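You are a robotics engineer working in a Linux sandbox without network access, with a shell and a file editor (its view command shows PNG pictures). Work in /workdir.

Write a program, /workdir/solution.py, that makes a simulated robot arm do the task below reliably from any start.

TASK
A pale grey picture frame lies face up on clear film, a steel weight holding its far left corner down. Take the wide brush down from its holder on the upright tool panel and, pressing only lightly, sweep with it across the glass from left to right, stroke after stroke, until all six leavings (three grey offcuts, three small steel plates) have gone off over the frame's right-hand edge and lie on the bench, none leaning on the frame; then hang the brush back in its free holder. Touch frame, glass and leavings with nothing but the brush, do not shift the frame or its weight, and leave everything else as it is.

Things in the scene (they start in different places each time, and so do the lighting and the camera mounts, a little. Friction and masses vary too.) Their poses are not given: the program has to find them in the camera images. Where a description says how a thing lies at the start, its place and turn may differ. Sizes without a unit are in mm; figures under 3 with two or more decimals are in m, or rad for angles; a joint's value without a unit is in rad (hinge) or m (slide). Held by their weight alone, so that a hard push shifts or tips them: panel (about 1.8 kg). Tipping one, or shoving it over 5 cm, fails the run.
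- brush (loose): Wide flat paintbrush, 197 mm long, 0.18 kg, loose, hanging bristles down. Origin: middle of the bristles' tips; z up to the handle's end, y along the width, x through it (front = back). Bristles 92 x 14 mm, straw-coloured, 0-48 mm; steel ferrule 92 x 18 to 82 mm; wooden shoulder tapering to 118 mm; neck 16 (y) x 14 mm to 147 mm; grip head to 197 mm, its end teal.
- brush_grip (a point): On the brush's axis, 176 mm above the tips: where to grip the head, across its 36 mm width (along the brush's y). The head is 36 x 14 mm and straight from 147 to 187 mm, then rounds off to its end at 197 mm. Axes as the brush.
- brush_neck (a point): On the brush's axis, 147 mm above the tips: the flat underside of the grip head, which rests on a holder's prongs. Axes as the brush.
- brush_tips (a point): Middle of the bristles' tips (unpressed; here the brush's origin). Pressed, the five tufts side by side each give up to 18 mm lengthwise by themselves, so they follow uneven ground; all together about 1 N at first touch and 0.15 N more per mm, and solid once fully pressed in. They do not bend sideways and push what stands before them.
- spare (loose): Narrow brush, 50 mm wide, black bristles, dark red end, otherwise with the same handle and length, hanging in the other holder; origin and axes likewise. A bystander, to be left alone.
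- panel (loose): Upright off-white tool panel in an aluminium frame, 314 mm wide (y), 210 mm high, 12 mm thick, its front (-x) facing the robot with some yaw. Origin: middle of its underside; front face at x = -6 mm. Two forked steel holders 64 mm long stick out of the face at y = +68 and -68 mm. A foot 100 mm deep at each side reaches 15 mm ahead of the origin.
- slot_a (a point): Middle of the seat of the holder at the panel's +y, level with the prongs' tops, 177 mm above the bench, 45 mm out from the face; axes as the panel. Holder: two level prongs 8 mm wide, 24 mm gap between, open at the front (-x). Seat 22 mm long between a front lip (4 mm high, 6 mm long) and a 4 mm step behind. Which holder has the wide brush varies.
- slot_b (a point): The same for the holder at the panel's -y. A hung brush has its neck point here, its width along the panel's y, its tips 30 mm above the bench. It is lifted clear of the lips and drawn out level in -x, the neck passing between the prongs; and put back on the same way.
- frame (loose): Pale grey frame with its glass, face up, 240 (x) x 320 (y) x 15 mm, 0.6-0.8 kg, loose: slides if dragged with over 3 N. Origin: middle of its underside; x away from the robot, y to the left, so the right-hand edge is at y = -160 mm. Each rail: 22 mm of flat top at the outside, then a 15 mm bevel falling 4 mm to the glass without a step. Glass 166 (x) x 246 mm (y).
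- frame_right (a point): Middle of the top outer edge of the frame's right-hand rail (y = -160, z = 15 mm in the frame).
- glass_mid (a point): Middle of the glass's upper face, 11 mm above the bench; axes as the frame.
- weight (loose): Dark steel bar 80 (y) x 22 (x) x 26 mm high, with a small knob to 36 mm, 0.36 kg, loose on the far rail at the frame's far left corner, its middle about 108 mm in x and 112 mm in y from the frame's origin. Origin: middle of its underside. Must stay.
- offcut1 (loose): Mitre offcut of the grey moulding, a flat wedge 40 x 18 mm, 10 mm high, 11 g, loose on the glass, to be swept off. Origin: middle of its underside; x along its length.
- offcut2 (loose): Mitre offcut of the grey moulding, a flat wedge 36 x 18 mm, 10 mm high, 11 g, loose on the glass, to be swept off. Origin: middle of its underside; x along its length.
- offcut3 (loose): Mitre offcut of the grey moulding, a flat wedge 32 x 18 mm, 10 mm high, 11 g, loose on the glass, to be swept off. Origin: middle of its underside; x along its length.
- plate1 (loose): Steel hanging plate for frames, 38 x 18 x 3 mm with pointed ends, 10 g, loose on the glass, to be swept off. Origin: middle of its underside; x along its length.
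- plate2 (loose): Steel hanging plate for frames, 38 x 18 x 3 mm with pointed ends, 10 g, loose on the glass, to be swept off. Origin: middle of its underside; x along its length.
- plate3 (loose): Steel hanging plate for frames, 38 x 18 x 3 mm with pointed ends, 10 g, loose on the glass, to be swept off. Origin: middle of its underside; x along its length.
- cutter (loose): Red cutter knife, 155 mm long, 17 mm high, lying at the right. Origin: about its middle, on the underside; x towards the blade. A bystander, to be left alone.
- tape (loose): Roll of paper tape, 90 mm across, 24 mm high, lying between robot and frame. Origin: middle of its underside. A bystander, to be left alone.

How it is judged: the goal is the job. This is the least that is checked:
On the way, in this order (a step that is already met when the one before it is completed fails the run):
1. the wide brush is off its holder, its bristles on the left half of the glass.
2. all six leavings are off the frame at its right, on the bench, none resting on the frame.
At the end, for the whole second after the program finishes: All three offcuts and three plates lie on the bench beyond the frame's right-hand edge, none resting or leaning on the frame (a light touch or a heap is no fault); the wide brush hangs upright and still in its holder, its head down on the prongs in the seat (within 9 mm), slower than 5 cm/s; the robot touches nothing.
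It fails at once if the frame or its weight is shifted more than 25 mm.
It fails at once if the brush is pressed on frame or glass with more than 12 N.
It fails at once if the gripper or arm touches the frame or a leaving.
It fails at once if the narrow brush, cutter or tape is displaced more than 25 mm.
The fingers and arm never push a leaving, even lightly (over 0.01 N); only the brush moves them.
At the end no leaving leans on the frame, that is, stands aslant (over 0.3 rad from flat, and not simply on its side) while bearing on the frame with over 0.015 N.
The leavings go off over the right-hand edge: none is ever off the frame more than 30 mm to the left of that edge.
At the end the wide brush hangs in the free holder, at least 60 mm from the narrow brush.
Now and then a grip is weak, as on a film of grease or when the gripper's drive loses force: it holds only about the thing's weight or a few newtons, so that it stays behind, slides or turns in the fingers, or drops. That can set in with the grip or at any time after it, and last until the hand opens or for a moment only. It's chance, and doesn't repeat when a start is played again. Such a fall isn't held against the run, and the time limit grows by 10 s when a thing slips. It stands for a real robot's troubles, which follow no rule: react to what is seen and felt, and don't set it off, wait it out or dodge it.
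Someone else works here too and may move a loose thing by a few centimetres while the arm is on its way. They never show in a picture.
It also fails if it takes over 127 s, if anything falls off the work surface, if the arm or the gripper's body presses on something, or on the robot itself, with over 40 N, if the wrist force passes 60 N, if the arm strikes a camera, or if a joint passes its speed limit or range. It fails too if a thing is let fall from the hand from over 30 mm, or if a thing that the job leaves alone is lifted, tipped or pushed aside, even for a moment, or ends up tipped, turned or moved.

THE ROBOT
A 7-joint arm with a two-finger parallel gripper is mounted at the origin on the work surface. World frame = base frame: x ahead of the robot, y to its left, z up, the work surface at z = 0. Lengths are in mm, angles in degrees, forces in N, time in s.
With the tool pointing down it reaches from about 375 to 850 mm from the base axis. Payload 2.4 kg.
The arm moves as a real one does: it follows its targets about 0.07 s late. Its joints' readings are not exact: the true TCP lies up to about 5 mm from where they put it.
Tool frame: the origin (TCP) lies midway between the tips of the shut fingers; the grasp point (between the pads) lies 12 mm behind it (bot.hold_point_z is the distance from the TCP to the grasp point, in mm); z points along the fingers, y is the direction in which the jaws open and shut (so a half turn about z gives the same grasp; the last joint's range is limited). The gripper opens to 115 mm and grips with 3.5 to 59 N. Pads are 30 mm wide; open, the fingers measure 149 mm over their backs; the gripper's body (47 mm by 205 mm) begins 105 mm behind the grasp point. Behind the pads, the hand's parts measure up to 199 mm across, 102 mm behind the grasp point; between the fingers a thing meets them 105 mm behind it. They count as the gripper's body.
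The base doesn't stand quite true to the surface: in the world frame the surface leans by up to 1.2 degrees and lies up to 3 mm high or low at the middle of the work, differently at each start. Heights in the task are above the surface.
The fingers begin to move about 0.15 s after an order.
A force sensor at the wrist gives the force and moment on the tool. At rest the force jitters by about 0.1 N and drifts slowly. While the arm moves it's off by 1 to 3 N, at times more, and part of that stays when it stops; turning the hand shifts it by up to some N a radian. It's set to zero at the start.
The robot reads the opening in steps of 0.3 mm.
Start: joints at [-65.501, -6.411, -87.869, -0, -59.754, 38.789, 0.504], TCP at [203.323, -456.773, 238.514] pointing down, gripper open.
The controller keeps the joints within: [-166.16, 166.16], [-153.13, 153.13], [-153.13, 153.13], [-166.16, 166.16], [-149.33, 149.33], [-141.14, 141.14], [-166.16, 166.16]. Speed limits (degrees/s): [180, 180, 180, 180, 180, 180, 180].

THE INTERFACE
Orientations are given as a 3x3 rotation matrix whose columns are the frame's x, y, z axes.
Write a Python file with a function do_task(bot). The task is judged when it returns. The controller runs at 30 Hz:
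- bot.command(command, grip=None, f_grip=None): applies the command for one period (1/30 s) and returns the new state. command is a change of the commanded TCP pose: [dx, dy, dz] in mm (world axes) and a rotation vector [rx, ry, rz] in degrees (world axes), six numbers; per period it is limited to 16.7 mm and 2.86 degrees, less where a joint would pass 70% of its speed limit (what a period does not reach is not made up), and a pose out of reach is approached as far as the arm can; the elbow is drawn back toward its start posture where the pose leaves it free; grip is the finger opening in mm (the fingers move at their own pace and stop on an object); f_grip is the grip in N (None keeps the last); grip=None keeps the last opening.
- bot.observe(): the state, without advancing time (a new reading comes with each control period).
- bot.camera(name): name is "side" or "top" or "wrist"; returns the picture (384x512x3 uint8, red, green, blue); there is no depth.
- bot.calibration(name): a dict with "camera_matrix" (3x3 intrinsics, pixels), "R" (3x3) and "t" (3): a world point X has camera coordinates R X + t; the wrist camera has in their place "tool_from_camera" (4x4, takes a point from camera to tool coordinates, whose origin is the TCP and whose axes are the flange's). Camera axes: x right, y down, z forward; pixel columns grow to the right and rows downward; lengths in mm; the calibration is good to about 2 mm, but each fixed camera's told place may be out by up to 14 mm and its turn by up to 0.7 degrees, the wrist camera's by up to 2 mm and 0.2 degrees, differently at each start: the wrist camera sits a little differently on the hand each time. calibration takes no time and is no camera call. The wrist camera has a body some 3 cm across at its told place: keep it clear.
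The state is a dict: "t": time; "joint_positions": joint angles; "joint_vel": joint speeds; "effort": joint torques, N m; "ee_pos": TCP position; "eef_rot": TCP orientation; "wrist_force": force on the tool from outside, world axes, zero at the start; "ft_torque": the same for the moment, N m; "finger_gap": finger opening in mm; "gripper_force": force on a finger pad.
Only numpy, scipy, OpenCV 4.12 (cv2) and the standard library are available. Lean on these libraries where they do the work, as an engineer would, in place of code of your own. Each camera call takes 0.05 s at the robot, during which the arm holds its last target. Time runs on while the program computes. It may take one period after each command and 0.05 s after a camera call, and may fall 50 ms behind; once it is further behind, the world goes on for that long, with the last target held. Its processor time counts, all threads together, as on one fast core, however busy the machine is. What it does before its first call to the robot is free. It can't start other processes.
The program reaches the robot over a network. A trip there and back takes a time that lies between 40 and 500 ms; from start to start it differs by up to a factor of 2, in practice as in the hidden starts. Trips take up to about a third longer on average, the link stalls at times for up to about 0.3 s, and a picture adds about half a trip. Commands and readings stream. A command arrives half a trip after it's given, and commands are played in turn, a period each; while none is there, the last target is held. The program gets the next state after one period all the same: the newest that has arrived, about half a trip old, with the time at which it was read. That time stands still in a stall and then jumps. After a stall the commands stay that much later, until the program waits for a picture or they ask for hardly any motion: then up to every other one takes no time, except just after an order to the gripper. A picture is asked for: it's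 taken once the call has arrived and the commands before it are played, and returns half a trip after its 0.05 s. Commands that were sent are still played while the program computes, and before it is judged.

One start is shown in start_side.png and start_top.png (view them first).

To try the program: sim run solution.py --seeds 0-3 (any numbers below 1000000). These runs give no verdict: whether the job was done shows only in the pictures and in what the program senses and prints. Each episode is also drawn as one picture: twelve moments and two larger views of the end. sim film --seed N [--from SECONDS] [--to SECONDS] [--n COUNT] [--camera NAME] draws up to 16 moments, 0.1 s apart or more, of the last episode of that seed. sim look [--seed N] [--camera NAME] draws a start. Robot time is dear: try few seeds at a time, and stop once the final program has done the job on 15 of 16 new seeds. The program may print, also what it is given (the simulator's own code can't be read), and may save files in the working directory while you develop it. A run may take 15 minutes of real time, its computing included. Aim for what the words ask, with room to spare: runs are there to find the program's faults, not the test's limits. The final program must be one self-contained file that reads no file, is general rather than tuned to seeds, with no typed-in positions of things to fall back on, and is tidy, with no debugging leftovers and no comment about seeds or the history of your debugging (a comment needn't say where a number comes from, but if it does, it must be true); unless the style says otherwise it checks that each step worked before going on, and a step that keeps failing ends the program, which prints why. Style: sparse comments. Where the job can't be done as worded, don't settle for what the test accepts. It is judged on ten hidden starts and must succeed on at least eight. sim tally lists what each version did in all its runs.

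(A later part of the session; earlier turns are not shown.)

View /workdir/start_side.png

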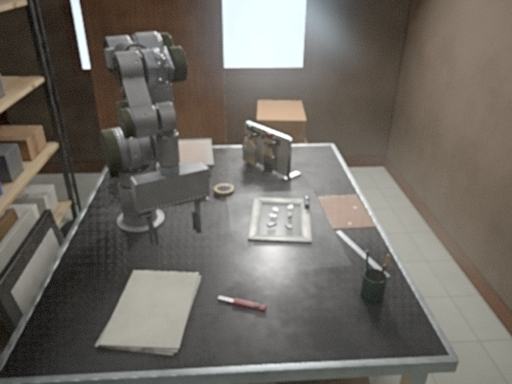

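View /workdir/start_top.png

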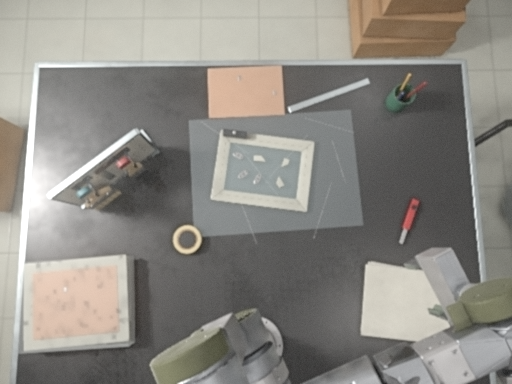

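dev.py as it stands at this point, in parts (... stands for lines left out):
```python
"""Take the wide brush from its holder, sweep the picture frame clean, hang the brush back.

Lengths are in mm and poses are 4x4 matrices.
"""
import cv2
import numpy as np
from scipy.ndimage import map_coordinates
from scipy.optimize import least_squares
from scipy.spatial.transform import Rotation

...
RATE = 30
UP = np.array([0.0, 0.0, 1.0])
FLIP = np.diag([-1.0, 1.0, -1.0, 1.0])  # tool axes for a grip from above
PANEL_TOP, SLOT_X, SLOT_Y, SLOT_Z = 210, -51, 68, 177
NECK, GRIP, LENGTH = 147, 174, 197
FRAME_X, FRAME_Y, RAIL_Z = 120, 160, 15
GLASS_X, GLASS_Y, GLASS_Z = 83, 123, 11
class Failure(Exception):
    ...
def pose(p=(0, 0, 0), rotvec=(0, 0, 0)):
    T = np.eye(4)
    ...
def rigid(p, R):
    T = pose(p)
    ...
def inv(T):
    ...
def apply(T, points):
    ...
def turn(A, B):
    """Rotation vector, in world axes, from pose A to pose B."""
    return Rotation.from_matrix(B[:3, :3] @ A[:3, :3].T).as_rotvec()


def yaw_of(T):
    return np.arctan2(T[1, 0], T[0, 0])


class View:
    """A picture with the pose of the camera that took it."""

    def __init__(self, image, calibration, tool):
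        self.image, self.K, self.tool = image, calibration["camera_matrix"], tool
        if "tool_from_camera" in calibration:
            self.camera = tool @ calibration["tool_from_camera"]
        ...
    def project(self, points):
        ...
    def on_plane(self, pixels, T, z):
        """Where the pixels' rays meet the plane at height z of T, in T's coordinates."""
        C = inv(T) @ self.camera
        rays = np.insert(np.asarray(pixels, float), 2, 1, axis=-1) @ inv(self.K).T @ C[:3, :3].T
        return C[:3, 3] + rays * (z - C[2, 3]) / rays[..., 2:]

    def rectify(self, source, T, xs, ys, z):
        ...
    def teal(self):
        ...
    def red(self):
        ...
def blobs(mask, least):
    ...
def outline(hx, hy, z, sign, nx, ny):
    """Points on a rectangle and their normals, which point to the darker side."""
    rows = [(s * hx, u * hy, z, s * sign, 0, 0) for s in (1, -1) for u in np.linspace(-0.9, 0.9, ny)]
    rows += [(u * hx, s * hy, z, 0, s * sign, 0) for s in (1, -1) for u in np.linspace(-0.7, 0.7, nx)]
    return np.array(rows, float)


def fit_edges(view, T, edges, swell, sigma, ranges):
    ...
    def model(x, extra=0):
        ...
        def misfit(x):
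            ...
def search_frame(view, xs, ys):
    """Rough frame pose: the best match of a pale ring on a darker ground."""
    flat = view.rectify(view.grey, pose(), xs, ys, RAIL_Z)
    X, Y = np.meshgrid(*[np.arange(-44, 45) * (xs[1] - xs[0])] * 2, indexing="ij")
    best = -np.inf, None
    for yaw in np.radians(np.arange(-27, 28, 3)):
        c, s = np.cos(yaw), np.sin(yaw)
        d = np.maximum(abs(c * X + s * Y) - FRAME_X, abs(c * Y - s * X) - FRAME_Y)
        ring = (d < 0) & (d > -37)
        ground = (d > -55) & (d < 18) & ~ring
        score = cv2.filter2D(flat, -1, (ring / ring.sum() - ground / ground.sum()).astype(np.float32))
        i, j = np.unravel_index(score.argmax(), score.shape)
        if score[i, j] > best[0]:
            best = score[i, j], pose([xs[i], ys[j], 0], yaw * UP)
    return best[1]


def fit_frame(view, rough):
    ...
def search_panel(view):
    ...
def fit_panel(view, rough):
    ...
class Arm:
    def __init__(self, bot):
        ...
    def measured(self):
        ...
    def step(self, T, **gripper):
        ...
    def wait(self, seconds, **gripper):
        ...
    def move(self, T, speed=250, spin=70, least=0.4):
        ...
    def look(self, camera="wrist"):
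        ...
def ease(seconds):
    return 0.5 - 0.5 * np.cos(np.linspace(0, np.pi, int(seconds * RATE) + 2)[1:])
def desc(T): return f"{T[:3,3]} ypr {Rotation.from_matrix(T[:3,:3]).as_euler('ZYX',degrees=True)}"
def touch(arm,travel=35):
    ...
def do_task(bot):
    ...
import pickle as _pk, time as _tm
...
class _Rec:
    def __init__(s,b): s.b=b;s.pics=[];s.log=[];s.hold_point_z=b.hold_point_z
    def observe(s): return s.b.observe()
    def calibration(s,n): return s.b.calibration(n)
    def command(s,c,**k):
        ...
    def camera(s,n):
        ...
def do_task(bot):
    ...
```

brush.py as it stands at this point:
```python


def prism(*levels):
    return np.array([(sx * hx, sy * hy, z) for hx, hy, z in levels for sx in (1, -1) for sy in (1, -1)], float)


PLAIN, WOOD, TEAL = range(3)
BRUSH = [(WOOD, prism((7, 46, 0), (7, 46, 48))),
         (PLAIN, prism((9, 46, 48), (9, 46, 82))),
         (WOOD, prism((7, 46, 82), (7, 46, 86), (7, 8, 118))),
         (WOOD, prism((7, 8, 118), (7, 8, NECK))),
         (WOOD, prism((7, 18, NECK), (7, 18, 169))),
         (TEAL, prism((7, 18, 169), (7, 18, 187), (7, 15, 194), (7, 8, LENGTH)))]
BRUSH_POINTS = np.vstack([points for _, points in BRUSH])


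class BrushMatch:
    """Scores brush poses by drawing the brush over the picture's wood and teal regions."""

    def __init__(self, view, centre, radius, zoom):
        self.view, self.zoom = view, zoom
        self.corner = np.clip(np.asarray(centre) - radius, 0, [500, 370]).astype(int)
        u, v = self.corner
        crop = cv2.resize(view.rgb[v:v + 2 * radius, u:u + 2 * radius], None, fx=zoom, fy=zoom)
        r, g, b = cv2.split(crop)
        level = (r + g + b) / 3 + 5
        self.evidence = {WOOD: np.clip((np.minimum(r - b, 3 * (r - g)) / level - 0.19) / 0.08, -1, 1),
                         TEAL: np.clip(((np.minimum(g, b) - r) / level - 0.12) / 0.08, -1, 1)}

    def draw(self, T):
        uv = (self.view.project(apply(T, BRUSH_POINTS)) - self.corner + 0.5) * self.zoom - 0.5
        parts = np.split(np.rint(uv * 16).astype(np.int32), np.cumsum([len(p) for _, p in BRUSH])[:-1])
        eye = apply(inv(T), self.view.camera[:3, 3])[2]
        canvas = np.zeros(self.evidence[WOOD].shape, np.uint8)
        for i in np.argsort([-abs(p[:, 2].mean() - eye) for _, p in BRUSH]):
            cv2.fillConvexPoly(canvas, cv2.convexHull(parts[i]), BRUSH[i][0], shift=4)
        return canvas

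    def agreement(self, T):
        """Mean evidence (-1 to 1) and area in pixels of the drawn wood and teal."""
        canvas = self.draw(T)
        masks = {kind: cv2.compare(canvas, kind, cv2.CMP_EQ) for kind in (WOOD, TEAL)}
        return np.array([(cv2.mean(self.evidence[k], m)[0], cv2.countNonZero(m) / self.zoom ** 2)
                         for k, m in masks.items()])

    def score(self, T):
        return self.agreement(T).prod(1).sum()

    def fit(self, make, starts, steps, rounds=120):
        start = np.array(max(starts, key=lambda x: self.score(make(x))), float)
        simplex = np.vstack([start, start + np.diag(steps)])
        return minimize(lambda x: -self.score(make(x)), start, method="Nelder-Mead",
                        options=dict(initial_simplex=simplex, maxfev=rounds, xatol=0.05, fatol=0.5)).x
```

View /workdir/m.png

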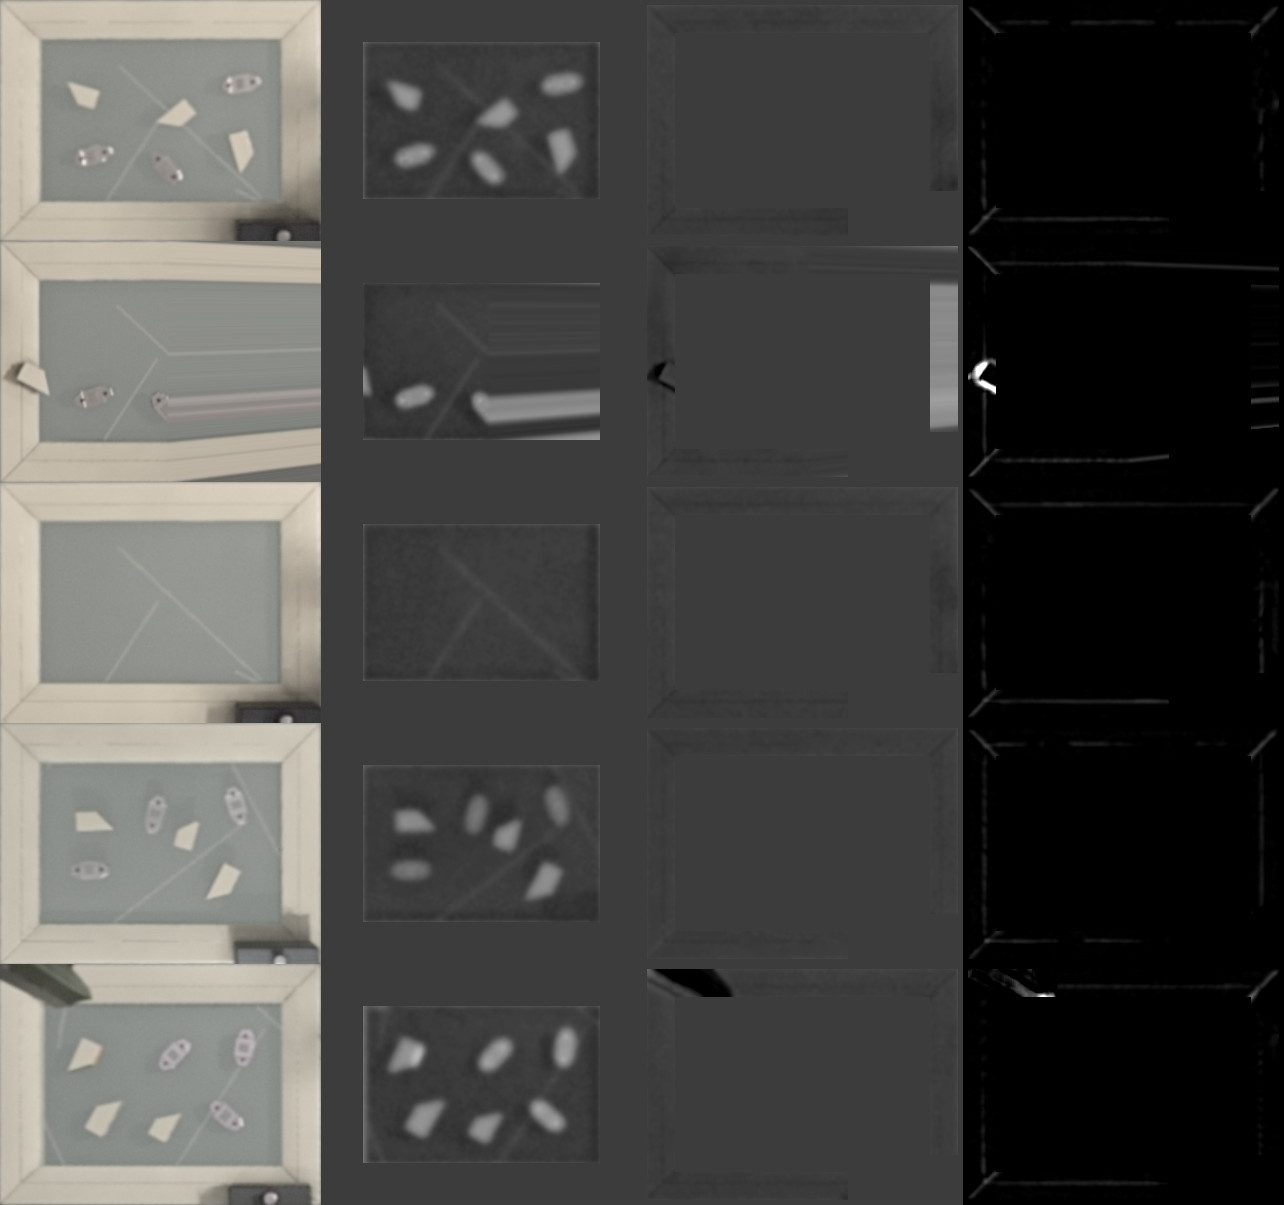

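```bash
cd /workdir; cat > solution.py <<'E'
"""Take the wide brush from its holder, sweep the picture frame clean, hang the brush back.

Lengths are in mm and poses are 4x4 matrices.
"""
import cv2
import numpy as np
from scipy.ndimage import map_coordinates
from scipy.optimize import minimize
from scipy.spatial.transform import Rotation

cv2.setNumThreads(1)

RATE = 30
UP = np.array([0.0, 0.0, 1.0])
FLIP = np.diag([-1.0, 1.0, -1.0, 1.0])  # tool axes for a grip from above

PANEL_TOP, SLOT_X, SLOT_Y, HUNG_Z = 210, -54, 68, 30  # x counts from the middle of the top bar
NECK, LENGTH = 147, 197
FRAME_X, FRAME_Y, RAIL_Z = 120, 160, 15
GLASS_X, GLASS_Y, GLASS_Z = 83, 123, 11

GRIP_Z = 160  # the fingertips' place on the brush, above its tips
GRIP_FORCE, OPEN = 55, 66
LIFT, DRAW = 13, 45  # out of the seat: up, then forward
PRESS, HOVER, START_Y = 5, 55, 143
LANES = (-40, 40, 0)
LAST_STROKE = 98  # s; leaves time to hang the brush back


class Failure(Exception):
    pass


class Slipped(Exception):
    pass


def pose(p=(0, 0, 0), rotvec=(0, 0, 0)):
    return rigid(p, Rotation.from_rotvec(rotvec).as_matrix())


def rigid(p, R):
    T = np.eye(4)
    T[:3, :3], T[:3, 3] = R, p
    return T


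def inv(T):
    return np.linalg.inv(T)


def apply(T, points):
    return np.asarray(points, float) @ T[:3, :3].T + T[:3, 3]


def turn(A, B):
    """Rotation vector, in world axes, from pose A to pose B."""
    return Rotation.from_matrix(B[:3, :3] @ A[:3, :3].T).as_rotvec()


def distance(A, B):
    return np.linalg.norm(A[:3, 3] - B[:3, 3])


def in_hand(hold):
    """Brush pose in the tool frame for hold = (x, y, fingertip height on the brush, tilt in degrees)."""
    x, y, z, tilt = hold
    return FLIP @ pose([x, y, 15], [0, np.radians(tilt), 0]) @ pose([0, 0, -z - 15])


# ---------------------------------------------------------------- vision

class View:
    """A picture with the pose of the camera that took it."""

    def __init__(self, image, calibration, tool):
        self.K, self.tool = calibration["camera_matrix"], tool
        if "tool_from_camera" in calibration:
            self.camera = tool @ calibration["tool_from_camera"]
        else:
            self.camera = inv(rigid(calibration["t"], calibration["R"]))
        self.from_world = inv(self.camera)
        self.rgb = cv2.GaussianBlur(image.astype(np.float32), (0, 0), 0.7)
        self.grey = cv2.transform(self.rgb, np.full((1, 3), 1 / 3))

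    def project(self, points):
        q = apply(self.from_world, points) @ self.K.T
        return q[..., :2] / q[..., 2:]

    def on_plane(self, pixels, T, z):
        """Where the pixels' rays meet the plane at height z of T, in T's coordinates."""
        C = inv(T) @ self.camera
        rays = np.insert(np.asarray(pixels, float), 2, 1, axis=-1) @ inv(self.K).T @ C[:3, :3].T
        return C[:3, 3] + rays * (z - C[2, 3]) / rays[..., 2:]

    def rectify(self, source, T, xs, ys, z):
        grid = np.stack(np.meshgrid(xs, ys, [z], indexing="ij"), -1)[:, :, 0]
        uv = self.project(apply(T, grid)).astype(np.float32)
        return cv2.remap(source, uv[..., 0], uv[..., 1], cv2.INTER_LINEAR, borderMode=cv2.BORDER_REPLICATE)

    def teal(self):
        r, g, b = cv2.split(self.rgb)
        return (np.minimum(g, b) - r > 0.15 * g + 2) & (b > 0.88 * g) & (g > 30)

    def red(self):
        r, g, b = cv2.split(self.rgb)
        return (r - np.maximum(g, b) > 0.28 * r) & (r > 50) & (b > 0.82 * g)


def blobs(mask, least):
    """(column, row) coordinates of the mask's connected parts, largest first."""
    _, labels, stats, _ = cv2.connectedComponentsWithStats(mask.astype(np.uint8))
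    order = 1 + np.argsort(-stats[1:, cv2.CC_STAT_AREA])
    return [cv2.findNonZero((labels == i).astype(np.uint8))[:, 0].astype(float)
            for i in order[:20] if stats[i, cv2.CC_STAT_AREA] >= least]


def outline(hx, hy, z, sign, nx, ny):
    """Points on a rectangle and their normals, which point to the darker side."""
    rows = [(s * hx, u * hy, z, s * sign, 0, 0) for s in (1, -1) for u in np.linspace(-0.9, 0.9, ny)]
    rows += [(u * hx, s * hy, z, 0, s * sign, 0) for s in (1, -1) for u in np.linspace(-0.7, 0.7, nx)]
    return np.array(rows, float)


def fit_edges(view, T, edges, swelling, sigma, reaches):
    """Refine pose T on the picture's edges; also tells which edge points matched.

    The edges marked in swelling share a fitted offset along their normals.
    sigma is the prior on shift (3), turn (3, in 0.01 rad) and that offset.
    """
    points, normals = edges[:, :3], edges[:, 3:]
    sigma = np.asarray(sigma, float)

    def model(x, extra=0):
        moved = points + normals * (swelling * x[6])[:, None] + extra
        return view.project(apply(T @ pose(x[:3], x[3:6] / 100), moved))

    x = np.zeros(7)
    for reach in reaches:
        uv = model(x)
        across = (model(x, np.cross(normals, UP)) - uv)[:, ::-1] * [-1, 1]
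        across *= np.sign(np.sum((model(x, normals) - uv) * across, 1))[:, None]
        across /= np.linalg.norm(across, axis=1, keepdims=True)
        steps = np.arange(-reach - 1, reach + 1.01, 0.25)
        probe = uv[:, None] + steps[:, None] * across[:, None]
        profile = map_coordinates(view.grey, [probe[..., 1], probe[..., 0]], order=1, mode="nearest")
        fall = profile[:, :-8] - profile[:, 8:]
        peak = np.maximum(fall - 0.7 * fall.max(1, keepdims=True), 0)
        peak *= abs(np.arange(fall.shape[1]) - fall.argmax(1)[:, None]) <= 6
        found = uv + across * (peak @ steps[4:-4] / (peak.sum(1) + 1e-9))[:, None]
        seen = (fall.max(1) > 8) & np.all((uv > 2) & (uv < [509, 325]), axis=1)

        def misfit(x):
            return np.sum((model(x) - found) * across, 1) * seen

        scale = max(0.4, reach / 6)
        for _ in range(4):
            error = misfit(x)
            weight = 1 / np.hypot(scale, error)
            J = np.stack([(misfit(x + 0.01 * e) - error) / 0.01 for e in np.eye(7)], 1)
            x -= np.linalg.lstsq(np.vstack([J * weight[:, None], np.diag(1 / sigma)]),
                                 np.r_[error * weight, x / sigma], rcond=None)[0]
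    return T @ pose(x[:3], x[3:6] / 100), seen & (abs(misfit(x)) < 1.2)


def search_frame(view, centre, span):
    """Rough frame pose: the best match of a pale ring on a darker ground."""
    xs, ys = (c + np.arange(-span, span, 5.0) for c in centre[:2])
    flat = view.rectify(view.grey, pose(), xs, ys, RAIL_Z)
    X, Y = np.meshgrid(*[np.arange(-44, 45) * 5.0] * 2, indexing="ij")
    best = -np.inf, None
    for yaw in np.radians(np.arange(-30, 31, 3)):
        c, s = np.cos(yaw), np.sin(yaw)
        d = np.maximum(abs(c * X + s * Y) - FRAME_X, abs(c * Y - s * X) - FRAME_Y)
        ring = (d < 0) & (d > -37)
        ground = (d > -55) & (d < 18) & ~ring
        score = cv2.filter2D(flat, -1, (ring / ring.sum() - ground / ground.sum()).astype(np.float32))
        i, j = np.unravel_index(score.argmax(), score.shape)
        if score[i, j] > best[0]:
            best = score[i, j], pose([xs[i], ys[j], 0], yaw * UP)
    return best[1]


def fit_frame(view, rough, keep_plane, reaches=(10, 5, 3, 2)):
    """Frame pose and the share of its edges that matched."""
    outer = outline(FRAME_X + 0.5, FRAME_Y + 0.5, RAIL_Z, 1, 20, 28)
    edges = np.vstack([outer, outline(GLASS_X, GLASS_Y, GLASS_Z, -1, 20, 28)])
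    plane = [1e-3] * 3 if keep_plane else [8, 1.5, 1.5]
    T, matched = fit_edges(view, rough, edges, np.arange(len(edges)) >= len(outer),
                           [30, 30, *plane, 10, 1.5], reaches)
    return T, matched.mean()


def search_panel(view):
    """Rough panel pose from the two brush ends and the side (+1 or -1) the wide brush hangs on."""
    teals, reds = ([view.on_plane(b.mean(0), pose(), HUNG_Z + LENGTH - 5) for b in blobs(mask, 12)]
                   for mask in (view.teal(), view.red()))
    pairs = [(abs(np.linalg.norm(t - r) - 2 * SLOT_Y), t, r) for t in teals for r in reds]
    error, teal, red = min(pairs, key=lambda p: p[0], default=(np.inf, None, None))
    if error > 25:
        return None
    middle = (teal + red) / 2 * [1, 1, 0]
    side = np.sign(np.cross(middle, teal - red)[2])
    d = side * (teal - red)
    return pose(middle, np.arctan2(-d[0], d[1]) * UP) @ pose([-SLOT_X, 0, 0]), side


def fit_panel(view, rough, keep_height, reaches):
    """Panel pose from its top bar, or None if that is not seen well."""
    edges = outline(8.5, 153.5, PANEL_TOP, 1, 8, 30)
    is_long = edges[:, 3] != 0
    T, matched = fit_edges(view, rough, edges, is_long,
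                           [30, 30, 1e-3 if keep_height else 8, 1e-3, 1e-3, 10, 1], reaches)
    return T if matched[is_long].sum() >= 22 and matched[~is_long].sum() >= 4 else None


def find_leavings(view, frame):
    """Points (x, y in the frame) of each thing seen on the glass or the rails."""
    xs, ys = np.arange(-FRAME_X, FRAME_X + 1.0), np.arange(-FRAME_Y, FRAME_Y + 1.0)
    X, Y = np.meshgrid(xs, ys, indexing="ij")
    inset = np.minimum(FRAME_X - abs(X), FRAME_Y - abs(Y))
    glass = inset > 42
    rail = (inset > 5) & (inset < 33) & ~((X > 70) & (Y > 45))  # without the weight
    r, g, b = cv2.split(np.log(cv2.GaussianBlur(view.rectify(view.rgb, frame, xs, ys, 13), (0, 0), 1) + 5))

    # Leavings are redder than the glass; on a rail plates are bluer and offcuts show dark edges.
    patches = glass & (r - g > np.median((r - g)[glass]) + 0.019)
    patches |= rail & (b - g > np.median((b - g)[rail]) + 0.035)
    patches = cv2.morphologyEx(patches.astype(np.uint8), cv2.MORPH_OPEN, np.ones((7, 7), np.uint8))
    dark_edges = rail & (cv2.morphologyEx(g, cv2.MORPH_BLACKHAT, np.ones((9, 9), np.uint8)) > 0.12)
    return [p[:, ::-1] - [FRAME_X, FRAME_Y] for p in blobs(patches, 70) + blobs(dark_edges, 25)]


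def prism(*levels):
    return np.array([(sx * hx, sy * hy, z) for hx, hy, z in levels for sx in (1, -1) for sy in (1, -1)], float)


PLAIN, WOOD, TEAL = range(3)
BRUSH = [(WOOD, prism((7, 46, 0), (7, 46, 48))),
         (PLAIN, prism((9, 46, 48), (9, 46, 82))),
         (WOOD, prism((7, 46, 82), (7, 46, 86), (7, 8, 118))),
         (WOOD, prism((7, 8, 118), (7, 8, NECK))),
         (WOOD, prism((7, 18, NECK), (7, 18, 169))),
         (TEAL, prism((7, 18, 169), (7, 18, 187), (7, 15, 194), (7, 8, LENGTH)))]
BRUSH_POINTS = np.vstack([points for _, points in BRUSH])
BRUSH_SPLITS = np.cumsum([len(points) for _, points in BRUSH])[:-1]
BRUSH_LEVELS = np.array([points[:, 2].mean() for _, points in BRUSH])


class BrushMatch:
    """Finds brush poses by drawing the brush over the picture's wood-coloured and teal regions."""

    def __init__(self, view, centre, radius, zoom):
        self.view, self.zoom = view, zoom
        self.corner = np.clip(np.asarray(centre) - radius, 0, [500, 370]).astype(int)
        u, v = self.corner
        r, g, b = cv2.split(cv2.resize(view.rgb[v:v + 2 * radius, u:u + 2 * radius], None, fx=zoom, fy=zoom))
        level = (r + g + b) / 3 + 5
        self.evidence = {WOOD: np.clip((np.minimum(r - b, 3 * (r - g)) / level - 0.19) / 0.08, -1, 1),
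                         TEAL: np.clip(((np.minimum(g, b) - r) / level - 0.12) / 0.08, -1, 1)}

    def draw(self, T):
        uv = (self.view.project(apply(T, BRUSH_POINTS)) - self.corner + 0.5) * self.zoom - 0.5
        parts = np.split(np.rint(uv * 16).astype(np.int32), BRUSH_SPLITS)
        eye = apply(inv(T), self.view.camera[:3, 3])[2]
        canvas = np.zeros(self.evidence[WOOD].shape, np.uint8)
        for i in np.argsort(-abs(BRUSH_LEVELS - eye)):
            cv2.fillConvexPoly(canvas, cv2.convexHull(parts[i]), BRUSH[i][0], shift=4)
        return canvas

    def agreement(self, T):
        """Rows of (mean evidence from -1 to 1, area in pixels) for the drawn wood and teal."""
        canvas = self.draw(T)
        masks = {kind: cv2.compare(canvas, kind, cv2.CMP_EQ) for kind in (WOOD, TEAL)}
        return np.array([(cv2.mean(self.evidence[kind], mask)[0], cv2.countNonZero(mask) / self.zoom ** 2)
                         for kind, mask in masks.items()])

    def fit(self, make, starts, steps, penalty=lambda x: 0):
        """Parameters x of the best pose make(x), and whether that pose shows a brush."""
        def cost(x):
            return penalty(x) - self.agreement(make(x)).prod(1).sum()

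        x = np.array(min(starts, key=cost), float)
        for scale in (1, -0.5):
            simplex = np.vstack([x, x + scale * np.diag(steps)])
            x = minimize(cost, x, method="Nelder-Mead",
                         options=dict(initial_simplex=simplex, maxfev=25 * len(x), xatol=0.1, fatol=1)).x
        wood, teal = self.agreement(make(x))
        return x, wood[0] > -0.2 and teal[0] > 0 and teal[1] > 100


def fit_hung(view, panel, guess):
    """Place of the hanging brush in the panel's frame, or None."""
    ends = [view.on_plane(b.mean(0), panel, HUNG_Z + LENGTH - 6) for b in blobs(view.teal(), 150)]
    ends = [p for p in ends if np.linalg.norm(p[:2] - guess[:2]) < 12]
    if not ends:
        return None
    match = BrushMatch(view, view.project(apply(panel, guess + 130 * UP)), 70, 3)
    x, good = match.fit(lambda x: panel @ pose(x), [(*ends[0][:2], HUNG_Z)], (1.5, 1.5, 3),
                        lambda x: 3 * (x[2] - HUNG_Z) ** 2)
    return x if good else None


def fit_hold(view, hold, firmness):
    """How the brush sits in the fingers, or None; firmness is the cost of a change in each part of hold."""
    match = BrushMatch(view, view.project(apply(view.tool, [0, 0, 20])), 100, 2)
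    starts = [hold] + [(*hold[:2], z, tilt) for z in (152, 164, 176, 188) for tilt in range(-40, 41, 8)]
    x, good = match.fit(lambda x: view.tool @ in_hand(x), starts, (1, 1, 3, 2),
                        lambda x: np.dot(firmness, abs(x - hold)))
    return x if good else None


# ---------------------------------------------------------------- motion

def ease(seconds):
    return 0.5 - 0.5 * np.cos(np.linspace(0, np.pi, int(seconds * RATE) + 2)[1:])


def cruise(seconds, ramp):
    """Progress from 0 to 1 at a steady speed with soft ends."""
    t = np.arange(0.5, seconds * RATE) / RATE
    speed = 1 - np.cos(np.pi * np.clip(np.minimum(t, seconds - t) / ramp, 0, 1))
    return np.cumsum(speed) / speed.sum()


class Arm:
    def __init__(self, bot):
        self.bot = bot
        self.state = bot.observe()
        self.target = self.measured()
        self.carrying = False

    def measured(self):
        return rigid(self.state["ee_pos"], self.state["eef_rot"])

    def step(self, T, **gripper):
        delta = np.r_[T[:3, 3] - self.target[:3, 3], np.degrees(turn(self.target, T))]
        self.state = self.bot.command(delta, **gripper)
        self.target = T
        if self.carrying and self.state["finger_gap"] < 25:
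            self.carrying = False
            raise Slipped("the fingers have closed on nothing")

    def wait(self, seconds, **gripper):
        for _ in range(round(seconds * RATE)):
            self.step(self.target, **gripper)

    def wait_for(self, condition, seconds, **gripper):
        for _ in range(round(seconds * RATE)):
            self.step(self.target, **gripper)
            if condition(self.state):
                return True
        return False

    def settle(self):
        self.wait_for(lambda s: distance(self.measured(), self.target) < 1.5, 1)

    def move(self, T, speed=280, spin=80, least=0.5):
        start = self.target
        shift, rot = T[:3, 3] - start[:3, 3], turn(start, T)
        seconds = np.pi / 2 * max(np.linalg.norm(shift) / speed, np.degrees(np.linalg.norm(rot)) / spin)
        for u in ease(max(seconds, least)):
            self.step(rigid(start[:3, 3] + u * shift, pose(rotvec=u * rot)[:3, :3] @ start[:3, :3]))

    def look(self, camera="wrist", pause=0.35):
        self.wait(pause)
        image = self.bot.camera(camera)
        self.state = self.bot.observe()
        tool = self.measured()
        # Commands are increments, so the summed target is pulled back to where the arm really is.
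        if distance(tool, self.target) > 2.5:
            self.target = tool
        else:
            self.target = pose(0.25 * (tool[:3, 3] - self.target[:3, 3])) @ self.target
        return View(image, self.bot.calibration(camera), tool)

    def lower_until_touch(self, travel):
        """Height of the TCP at which the bristles meet something, or None."""
        self.settle()
        floor = self.target[2, 3] - travel
        heights, forces, last = [], [], None
        while self.target[2, 3] > floor or not self.state["ee_pos"][2] < floor + 1.5:
            self.step(pose(-UP * 12 / RATE * (self.target[2, 3] > floor - 4)) @ self.target)
            if self.state["t"] != last:
                last = self.state["t"]
                heights.append(self.state["ee_pos"][2])
                forces.append(self.state["wrist_force"][2])
            if len(forces) > 12 and np.sort(forces[-5:])[1] - np.median(forces[:-5]) > 0.65:
                return heights[-4]
            if self.target[2, 3] <= floor - 4:
                break
        return None


# ---------------------------------------------------------------- the job

class Job:
    def __init__(self, bot):
        self.arm = Arm(bot)
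        top = self.arm.look("top", 0)
        found = search_panel(top)
        if found is None:
            raise Failure("the two brushes are not seen on the panel")
        self.panel, self.side = found
        self.frame = search_frame(top, top.on_plane([256, 170], pose(), 0), 330)
        self.frame_fitted = False
        self.seat = None  # the hung brush's place in the panel's frame
        self.hold = None
        self.levels = None  # felt height of the rails over the fitted frame: right, left
        self.lanes = list(LANES)
        self.stroke_end = -188
        self.swept = False

    def tool_for(self, brush):
        return brush @ inv(in_hand(self.hold))

    def at_panel(self, point, **pace):
        self.arm.move(self.tool_for(self.panel @ pose(point)), **pace)

    def on_frame(self, x, y, z):
        return self.tool_for(self.frame @ pose([x, y, z], UP * np.pi / 2))

    def check_hold(self, view, strict=True):
        hold = fit_hold(view, self.hold, (40, 40, 0, 0))
        log('hold', self, hold)
        if hold is None:
            self.arm.carrying = False
            raise Slipped("the brush is not seen in the fingers")
        if abs(hold[2] - self.hold[2]) > 3.5 or abs(hold[3] - self.hold[3]) > 4.5:
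            self.hold = hold
            if strict:
                raise Slipped("the brush has moved in the fingers")

    def overview(self):
        self.arm.move(self.panel @ pose([-135, 0, 315]) @ FLIP, speed=280 if self.arm.carrying else 450)
        return self.arm.look()

    def find_brush(self):
        """Locate the panel and the hanging brush, ending just above it."""
        for _ in range(3):
            view = self.overview()
            found = search_panel(view)
            panel = found and fit_panel(view, found[0], False, (12, 6, 3, 2))
            if panel is None:
                found = found or search_panel(self.arm.look("top"))
                self.panel = found[0] if found else self.panel
                continue
            self.panel, self.side = panel, found[1]
            log('panel', self, desc(panel))
            place = self.look_at_holder()
            if place is not None:
                return place
        raise Failure("the wide brush is not found in its holder")

    def look_at_holder(self):
        slot = np.array([SLOT_X, self.side * SLOT_Y, HUNG_Z])
        self.arm.move(self.panel @ pose(slot + [0, 0, LENGTH + 18]) @ FLIP)
        place = fit_hung(self.arm.look(), self.panel, slot)
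        log('hung', self, place)
        return place

    def take(self, place):
        """Grip the hanging brush and draw it out of its holder."""
        arm = self.arm
        self.hold = np.array([0, 0, GRIP_Z, 0.0])
        self.at_panel(place, speed=130)
        arm.wait(0.2)
        arm.wait_for(lambda s: s["gripper_force"] > 0.8 * GRIP_FORCE, 1.6, grip=0, f_grip=GRIP_FORCE)
        view = arm.look(pause=0.1)
        hold = fit_hold(view, self.hold, (0, 0, 200, 20))
        log('gripped', self, hold, arm.state['finger_gap'], arm.state['gripper_force'])
        if hold is None or abs(arm.state["finger_gap"] - 36) > 3:
            raise Slipped("the grip missed the brush")
        self.hold, arm.carrying = np.array([*hold[:3], 0]), True
        gripped = (inv(self.panel) @ view.tool @ in_hand(self.hold))[:3, 3]
        if self.seat is None:
            self.seat = np.array([place[0] + SLOT_X, place[1] + self.side * SLOT_Y, 0]) / 2
        self.seat[2] = gripped[2]

        self.at_panel(gripped + [0, 0, LIFT], speed=40)
        self.check_hold(arm.look())
        self.at_panel(gripped + [-DRAW, 0, LIFT], speed=90)
        view = arm.look()
        self.check_hold(view)
        panel = fit_panel(view, self.panel, True, (8, 4, 2))
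        log('out', self, panel is not None and desc(inv(self.panel) @ panel), self.seat)
        if panel is not None:
            self.seat = apply(inv(panel) @ self.panel, self.seat)
            self.panel = panel
        self.at_panel(self.seat + [-DRAW - 10, 0, 50])
        self.at_panel(self.seat + [-DRAW - 40, 0, 70])

    def hang(self):
        """Put the brush back in its holder and let go."""
        arm = self.arm
        inside = apply(inv(self.panel), arm.target[:3, 3]) - self.seat
        if abs(inside[0]) > 15 or abs(inside[1]) > 15:
            self.line_up()
            self.at_panel(self.seat + [0, 0, LIFT], speed=70)
            self.check_hold(arm.look(pause=0.2), strict=False)
        self.at_panel(self.seat + [0, 0, 2], speed=25)
        arm.wait(0.3)
        self.release()

    def line_up(self):
        """Bring the neck before the fork, the panel freshly located."""
        arm = self.arm
        for _ in range(3):
            view = self.overview()
            self.check_hold(view, strict=False)
            panel = fit_panel(view, self.panel, True, (8, 4, 2))
            if panel is None:
                panel = self.moved_panel(view)
            log('back', self, panel is not None and desc(inv(self.panel) @ panel))
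            if panel is None:
                continue
            self.panel = panel
            self.at_panel(self.seat + [-DRAW - 15, 0, 45])
            self.at_panel(self.seat + [-DRAW, 0, LIFT])
            view = arm.look()
            self.check_hold(view, strict=False)
            panel = fit_panel(view, self.panel, True, (8, 4, 2))
            log('in', self, panel is not None and desc(inv(self.panel) @ panel))
            if panel is not None:
                self.panel = panel
                self.at_panel(self.seat + [-DRAW + 10, 0, LIFT], least=0.4)
                return
            self.at_panel(self.seat + [-DRAW - 15, 0, 45])
        raise Failure("the panel is not found again")

    def moved_panel(self, view):
        """The panel found anew from where the narrow brush now hangs."""
        for end in blobs(view.red(), 150):
            shift = view.on_plane(end.mean(0), self.panel, HUNG_Z + LENGTH - 5)[:2] - [SLOT_X, -self.side * SLOT_Y]
            if np.linalg.norm(shift) < 90:
                return fit_panel(view, self.panel @ pose([*shift, 0]), True, (25, 12, 6, 3, 2))
        return None

    def release(self):
        arm = self.arm
        arm.carrying = False
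        if not arm.wait_for(lambda s: s["finger_gap"] > 48, 2, grip=OPEN, f_grip=20):
            raise Failure("the gripper does not open")
        arm.move(pose(50 * UP) @ arm.target, speed=150)

    def survey(self):
        """Locate the frame from above and return the leavings on it."""
        for _ in range(3):
            self.arm.move(self.frame @ pose([-118, -30, 365]) @ FLIP)
            view = self.arm.look()
            self.check_hold(view, strict=False)
            frame, share = fit_frame(view, self.frame, self.frame_fitted)
            if share < 0.65:
                frame, share = fit_frame(view, search_frame(view, self.frame[:3, 3], 280), False)
                self.levels = None
            in_view = abs(apply(inv(self.frame), frame[:3, 3])[0]) < 25
            log('frame', self, desc(frame), share)
            self.frame, self.frame_fitted = frame, share >= 0.65
            if self.frame_fitted and in_view:
                self.keep_off_cutter(view)
                return find_leavings(view, frame)
        raise Failure("the frame is not found")

    def keep_off_cutter(self, view):
        for blob in blobs(view.red(), 300):
            x, y, _ = view.on_plane(blob, self.frame, 10).T
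            if np.any((abs(x) < 130) & (y < -FRAME_Y) & (y > -FRAME_Y - 125)):
                self.stroke_end = -176

    def feel(self, x, y, expected, margin):
        """Height of the rail at (x, y) over the fitted frame's."""
        self.arm.move(self.on_frame(x, y, RAIL_Z + expected + margin), speed=120)
        height = self.arm.lower_until_touch(2 * margin)
        if height is None:
            self.arm.move(self.on_frame(x, y, HOVER))
            raise Slipped("the bristles did not meet the frame")
        log('feel', self, height - self.on_frame(x, y, RAIL_Z)[2, 3])
        return height - self.on_frame(x, y, RAIL_Z)[2, 3]

    def hover(self, x, y):
        """Go above a point of the frame; tells whether the frame is still where it was."""
        self.arm.move(self.on_frame(x, y, HOVER), speed=330)
        view = self.arm.look(pause=0.25)
        self.check_hold(view)
        frame, share = fit_frame(view, self.frame, True, (5, 3, 2))
        log('hover', self, desc(inv(self.frame) @ frame), share)
        return share > 0.15 and distance(frame, self.frame) < 8

    def stroke(self, x):
        """One stroke from the left rail to the bench; False if the frame has been moved."""
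        arm = self.arm
        if self.levels is None:
            if not self.hover(0, -START_Y):
                return False
            self.levels = np.array([self.feel(0, -START_Y, 0, 11), np.nan])
            arm.move(self.on_frame(0, -START_Y, HOVER))
        if not self.hover(x, START_Y):
            return False
        if np.isnan(self.levels[1]):
            self.levels[1] = self.feel(x, START_Y, self.levels[0], 9)
        else:
            self.levels += self.feel(x, START_Y, self.levels[1], 8) - self.levels[1]

        def at(y, z):
            return self.on_frame(x, y, z + np.interp(y, [-START_Y, START_Y], self.levels))

        arm.move(at(START_Y, RAIL_Z - PRESS), least=0.2)
        clear = -FRAME_Y - 12
        for u in cruise(3.2, 0.5):
            y = START_Y + u * (clear - START_Y)
            arm.step(at(y, np.interp(y, [-131, -116, 118, 138], [RAIL_Z - 2, GLASS_Z, GLASS_Z, RAIL_Z]) - PRESS))
        # Down beside the frame and outward, so that nothing stays propped against it.
        arm.move(at(clear - 1, -1))
        arm.move(at(self.stroke_end, -1))
        arm.move(at(self.stroke_end, HOVER), least=0.7)
        return True

    def sweep(self):
        """Sweep until the frame is seen to be clear or the time is up."""
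        while True:
            leavings = self.survey()
            log('leavings', self, [p.mean(0).round() for p in leavings], self.stroke_end)
            for x in (p[:, 0].mean() for p in leavings):
                lane = np.clip(x, -65, 42)
                if all(abs(lane - planned) > 30 for planned in self.lanes):
                    self.lanes.insert(0, lane)
            self.swept = not self.lanes
            if self.swept or self.arm.state["t"] > LAST_STROKE:
                self.swept = not leavings
                return
            while self.lanes and self.arm.state["t"] < LAST_STROKE and self.stroke(self.lanes[0]):
                self.lanes.pop(0)

    def run(self):
        self.arm.wait(1 / RATE, grip=OPEN)
        place, finished = self.find_brush(), False
        for _ in range(5):
            try:
                self.take(place)
                if not finished:
                    self.sweep()
                    finished = True
            except Slipped as slip:
                print(f"{self.arm.state['t']:.0f} s: {slip}")
            self.put_back()
            place = self.look_at_holder()
            if place is None:
                place = self.find_brush()
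            if finished and np.all(abs(place - self.seat)[:2] < 5):
                if not self.swept:
                    raise Failure("the time is up with leavings still on the frame")
                return
        raise Failure("the brush keeps slipping or will not sit in its holder")

    def put_back(self):
        if self.arm.carrying:
            self.hang()
        else:
            self.release()
            self.arm.look(); self.arm.look('top'); self.arm.look('side')
            raise Failure("dropped")


def do_task(bot):
    try:
        Job(bot).run()
        print("done: the frame is clear and the brush hangs in its holder")
    except Failure as failure:
        print("stopped:", failure)
E
cat >> rec.py <<'E'
def desc(T): return f"{T[:3,3]} ypr {Rotation.from_matrix(T[:3,:3]).as_euler('ZYX',degrees=True)}"
def log(tag,job,*a): print(f"{job.arm.state['t']:.1f} {tag}",*[round(x,2) if isinstance(x,float) else x for x in a])
E
cat solution.py rec.py > dev.py; sim run dev.py --seeds 3-6
```

```text
seed 3: ran (61.71 s, 1.75 s of it while the program computed)
  peaks (forces smoothed over 0.04 s; joint_speed as a share of its limit): {'wrist_N': 5.84, 'joint_speed': 0.49}
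  printed:
    3.6 panel [649.62 276.     2.92] ypr [34.7 -0.  -0. ]
    5.0 hung [-56.16 -69.73  31.74]
    7.2 gripped [ -0.14   0.08 160.    -0.36] 36.01 13.6
    8.5 hold [ -0.16   0.13 162.11  -0.03]
    10.2 hold [ -0.28  -0.1  162.43   0.01]
    10.2 out [ 0.43  0.13 -0.  ] ypr [-0.21 -0.   -0.  ] [-55.08 -68.87  30.97]
    13.8 hold [ -0.48   0.14 161.92  -0.08]
    13.8 frame [562.2  -62.4    1.43] ypr [ 1.2  -0.8   0.46] 0.94
    13.8 leavings [array([-50.,   5.]), array([-37.,  78.]), array([-30., -82.]), array([ 36., -81.]), array([16., 76.]), array([  9., -14.])] -188
    16.3 hold [ -0.12  -0.47 160.63  -0.47]
    16.3 hover [ 5.05 -0.67  0.  ] ypr [ 0.03 -0.   -0.  ] 0.54
    18.4 feel 1.92
    21.1 hold [ -0.13  -0.52 161.11  -0.42]
    21.1 hover [-0.38 -1.88  0.  ] ypr [-0.35 -0.    0.  ] 0.3
    23.2 feel 0.46
    30.8 hold [ -0.14  -0.58 160.59  -1.18]
    30.8 hover [-0.09 -1.16  0.  ] ypr [-0.  0. -0.] 0.49
    32.7 feel 1.1
    40.2 hold [ -0.14  -0.47 160.89  -1.17]
    40.2 hover [-0.5  -1.58  0.  ] ypr [-0.2 -0.   0. ] 0.32
    42.3 feel 0.46
    50.1 hold [ -0.61   0.09 161.98  -0.84]
    50.1 frame [561.18 -61.8    1.42] ypr [ 1.31 -0.8   0.46] 0.96
    50.1 leavings [] -188
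    52.8 hold [ -0.16   0.09 161.92  -0.74]
    52.8 back [-1.04 -0.38  0.  ] ypr [ 0.23 -0.   -0.  ]
    54.8 hold [ -0.31  -0.08 162.28  -0.75]
    54.8 in [ 0.84  0.63 -0.  ] ypr [-0.12 -0.   -0.  ]
    56.7 hold [ -0.19   0.08 161.99  -0.86]
    60.2 hung [-53.83 -68.95  32.3 ]
    done: the frame is clear and the brush hangs in its holder
    saved 35372
seed 4: ran (82.93 s, 2.5 s of it while the program computed)
  peaks (forces smoothed over 0.04 s; joint_speed as a share of its limit): {'wrist_N': 7.8, 'joint_speed': 0.49}
  printed:
    3.9 panel [495.2  343.17  -1.57] ypr [30.45  0.    0.  ]
    5.4 hung [-59.46  65.62  29.72]
    7.8 gripped [  0.22  -0.76 160.     0.46] 35.73 25.91
    9.3 hold [  0.13  -0.73 162.12   1.16]
    11.1 hold [  0.15  -0.77 164.89   1.61]
    11 s: the brush has moved in the fingers
    12.8 hold [  0.02  -0.78 165.96  -0.2 ]
    12.8 back [-0.18 -0.08  0.  ] ypr [-0.01  0.   -0.  ]
    14.8 hold [  0.12  -0.83 165.37   0.27]
    14.8 in [-0.16 -0.14 -0.  ] ypr [0.03 0.   0.  ]
    16.8 hold [ -0.03  -0.76 166.18   0.75]
    20.4 hung [-56.38  67.53  30.25]
    22.7 gripped [  0.73  -0.67 160.     1.41] 35.73 55.0
    24.2 hold [  0.7   -0.67 161.39   1.51]
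    25.9 hold [  0.56  -0.74 160.45   1.38]
    25.9 out [-0.3 -0.1 -0. ] ypr [0.07 0.   0.  ] [-56.73  66.81  30.13]
    31.0 hold [  0.58  -0.71 161.35   1.89]
    31.0 frame [ 576.93 -165.94    2.44] ypr [-10.18   0.24  -0.66] 0.85
    31.0 leavings [array([ 35., -57.]), array([-37.,  84.]), array([31., 66.]), array([-30.,  14.]), array([-29., -74.]), array([44.,  4.])] -188
    33.6 hold [  0.73  -0.7  159.65   1.38]
    33.6 hover [ 3.31 -0.26 -0.  ] ypr [0. 0. 0.] 0.54
    36.7 feel -4.69
    39.3 hold [  0.73  -0.67 160.06   1.44]
    39.3 hover [ 0.44 -0.72  0.  ] ypr [ 0.16 -0.   -0.  ] 0.3
    40.8 feel 1.31
    48.5 hold [  0.73  -0.71 160.17   0.84]
    48.5 hover [-0.07 -0.45  0.  ] ypr [ 0.32  0.   -0.  ] 0.39
    51.6 feel -3.11
    59.2 hold [  0.73  -0.72 159.66   0.48]
    59.2 hover [-0.44  0.29 -0.  ] ypr [ 0.12 -0.   -0.  ] 0.29
    62.0 feel -2.79
    70.0 hold [  0.38  -0.69 160.79   0.66]
    70.0 frame [ 576.82 -165.29    2.44] ypr [-10.15   0.24  -0.66] 0.85
    70.0 leavings [] -188
    73.5 hold [  0.7   -0.69 160.75   0.24]
    73.5 back [0.72 0.24 0.  ] ypr [-0.11  0.    0.  ]
    75.6 hold [  0.65  -0.78 160.3    0.5 ]
    75.6 in [-1.2  -0.67 -0.  ] ypr [0.05 0.   0.  ]
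    77.7 hold [  0.58  -0.68 160.84   0.85]
    81.3 hung [-56.73  67.02  29.46]
    done: the frame is clear and the brush hangs in its holder
    saved 22254
seed 5: ran (66.98 s, 1.78 s of it while the program computed)
  peaks (forces smoothed over 0.04 s; joint_speed as a share of its limit): {'wrist_N': 9.0, 'joint_speed': 0.51}
  printed:
    4.1 panel [624.72 310.8    3.06] ypr [24.51 -0.    0.  ]
    5.8 hung [-59.86  65.14  33.24]
    8.1 gripped [  0.31  -1.3  160.    -0.91] 35.73 55.0
    9.8 hold [  0.33  -1.3  159.93  -1.07]
    11.7 hold [  0.54  -1.31 159.45  -0.56]
    11.7 out [-1.69 -0.26  0.  ] ypr [0.3 0.  0. ] [-56.93  66.57  32.93]
    15.9 hold [  0.23  -1.29 161.86  -0.35]
    15.9 frame [583.53 -42.78   0.15] ypr [-5.67 -0.52 -0.23] 0.78
    15.9 leavings [array([23., 61.]), array([-29.,  -1.]), array([32., -1.]), array([ 29., -57.]), array([-35.,  94.]), array([-40., -74.])] -188
    18.7 hold [  0.3   -1.29 161.33  -0.41]
    18.7 hover [ 2.78  1.8  -0.  ] ypr [0.07 0.   0.  ] 0.53
    21.6 feel -4.2
    24.4 hold [  0.3   -1.25 161.53  -0.45]
    24.4 hover [-1.32 -1.1  -0.  ] ypr [ 0.43  0.   -0.  ] 0.29
    26.3 feel 2.21
    33.9 hold [  0.32  -1.29 161.52  -0.64]
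    33.9 hover [-2.22 -0.52  0.  ] ypr [0.21 0.   0.  ] 0.37
    36.2 feel 1.73
    44.0 hold [  0.33  -1.29 161.14  -0.93]
    44.0 hover [-1.57 -0.65  0.  ] ypr [ 0.27 -0.    0.  ] 0.25
    46.3 feel 2.02
    54.4 hold [  0.28  -1.29 161.74  -0.4 ]
    54.4 frame [581.82 -42.74   0.14] ypr [-5.73 -0.52 -0.23] 0.79
    54.4 leavings [] -188
    57.2 hold [  0.3   -1.21 160.67  -0.53]
    57.2 back [ 0.87  0.05 -0.  ] ypr [-0.26 -0.    0.  ]
    59.4 hold [  0.32  -1.3  159.92  -0.9 ]
    59.4 in [-1.04 -0.17 -0.  ] ypr [0.28 0.   0.  ]
    61.5 hold [  0.31  -1.29 159.98  -1.31]
    65.3 hung [-54.68  67.02  32.82]
    done: the frame is clear and the brush hangs in its holder
    saved 34638
seed 6: ran (66.52 s, 1.75 s of it while the program computed)
  peaks (forces smoothed over 0.04 s; joint_speed as a share of its limit): {'wrist_N': 6.29, 'joint_speed': 0.48}
  printed:
    3.9 panel [522.96 342.1    3.35] ypr [28.48  0.    0.  ]
    5.4 hung [-57.73 -70.8   28.49]
    7.8 gripped [  0.16  -0.51 160.     0.48] 35.73 55.0
    9.3 hold [  0.02  -0.5  160.76   0.72]
    11.1 hold [  0.16  -0.48 160.43   0.53]
    11.1 out [ 1.    0.21 -0.  ] ypr [ 0.15  0.   -0.  ] [-55.87 -69.4   29.34]
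    15.4 hold [  0.04  -0.76 159.98   0.86]
    15.4 frame [ 560.62 -151.41    3.43] ypr [-3.43  0.88 -0.03] 0.88
    15.4 leavings [array([-46.,  83.]), array([-19., -87.]), array([26., 73.]), array([ 24., -10.]), array([ 46., -77.]), array([-4., 24.])] -188
    18.0 hold [  0.15  -0.76 159.99   0.69]
    18.0 hover [ 4.67 -0.87  0.  ] ypr [-0.05 -0.   -0.  ] 0.54
    20.9 feel -2.95
    23.7 hold [  0.14  -0.75 160.08   0.65]
    23.7 hover [ 1.37 -1.47  0.  ] ypr [ 0.15 -0.   -0.  ] 0.3
    26.0 feel -2.83
    33.6 hold [  0.22  -0.78 160.17   0.24]
    33.6 hover [ 0.85 -0.52  0.  ] ypr [-0.01 -0.   -0.  ] 0.45
    35.8 feel -2.57
    43.4 hold [  0.13  -0.79 159.78  -0.71]
    43.4 hover [ 0.65 -0.8  -0.  ] ypr [-0.14 -0.    0.  ] 0.31
    45.7 feel -2.33
    53.6 hold [  0.14  -0.55 159.48  -0.23]
    53.6 frame [ 560.23 -149.58    3.44] ypr [-3.34  0.88 -0.02] 0.96
    53.6 leavings [] -188
    57.2 hold [  0.14  -0.49 160.19  -0.67]
    57.2 back [-1.31 -0.64  0.  ] ypr [-0.16  0.   -0.  ]
    59.2 hold [  0.13  -0.41 160.03  -0.43]
    59.2 in [ 1.02  1.49 -0.  ] ypr [ 0.21 -0.   -0.  ]
    61.3 hold [  0.16  -0.51 160.14  -0.53]
    65.0 hung [-56.76 -69.62  27.8 ]
    done: the frame is clear and the brush hangs in its holder
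    saved 54995
seed 3 drawn, picture: /workdir/pics/film_9_3.png
seed 4 drawn, picture: /workdir/pics/film_9_4.png
seed 5 drawn, picture: /workdir/pics/film_9_5.png
seed 6 drawn, picture: /workdir/pics/film_9_6.png
4 run
```

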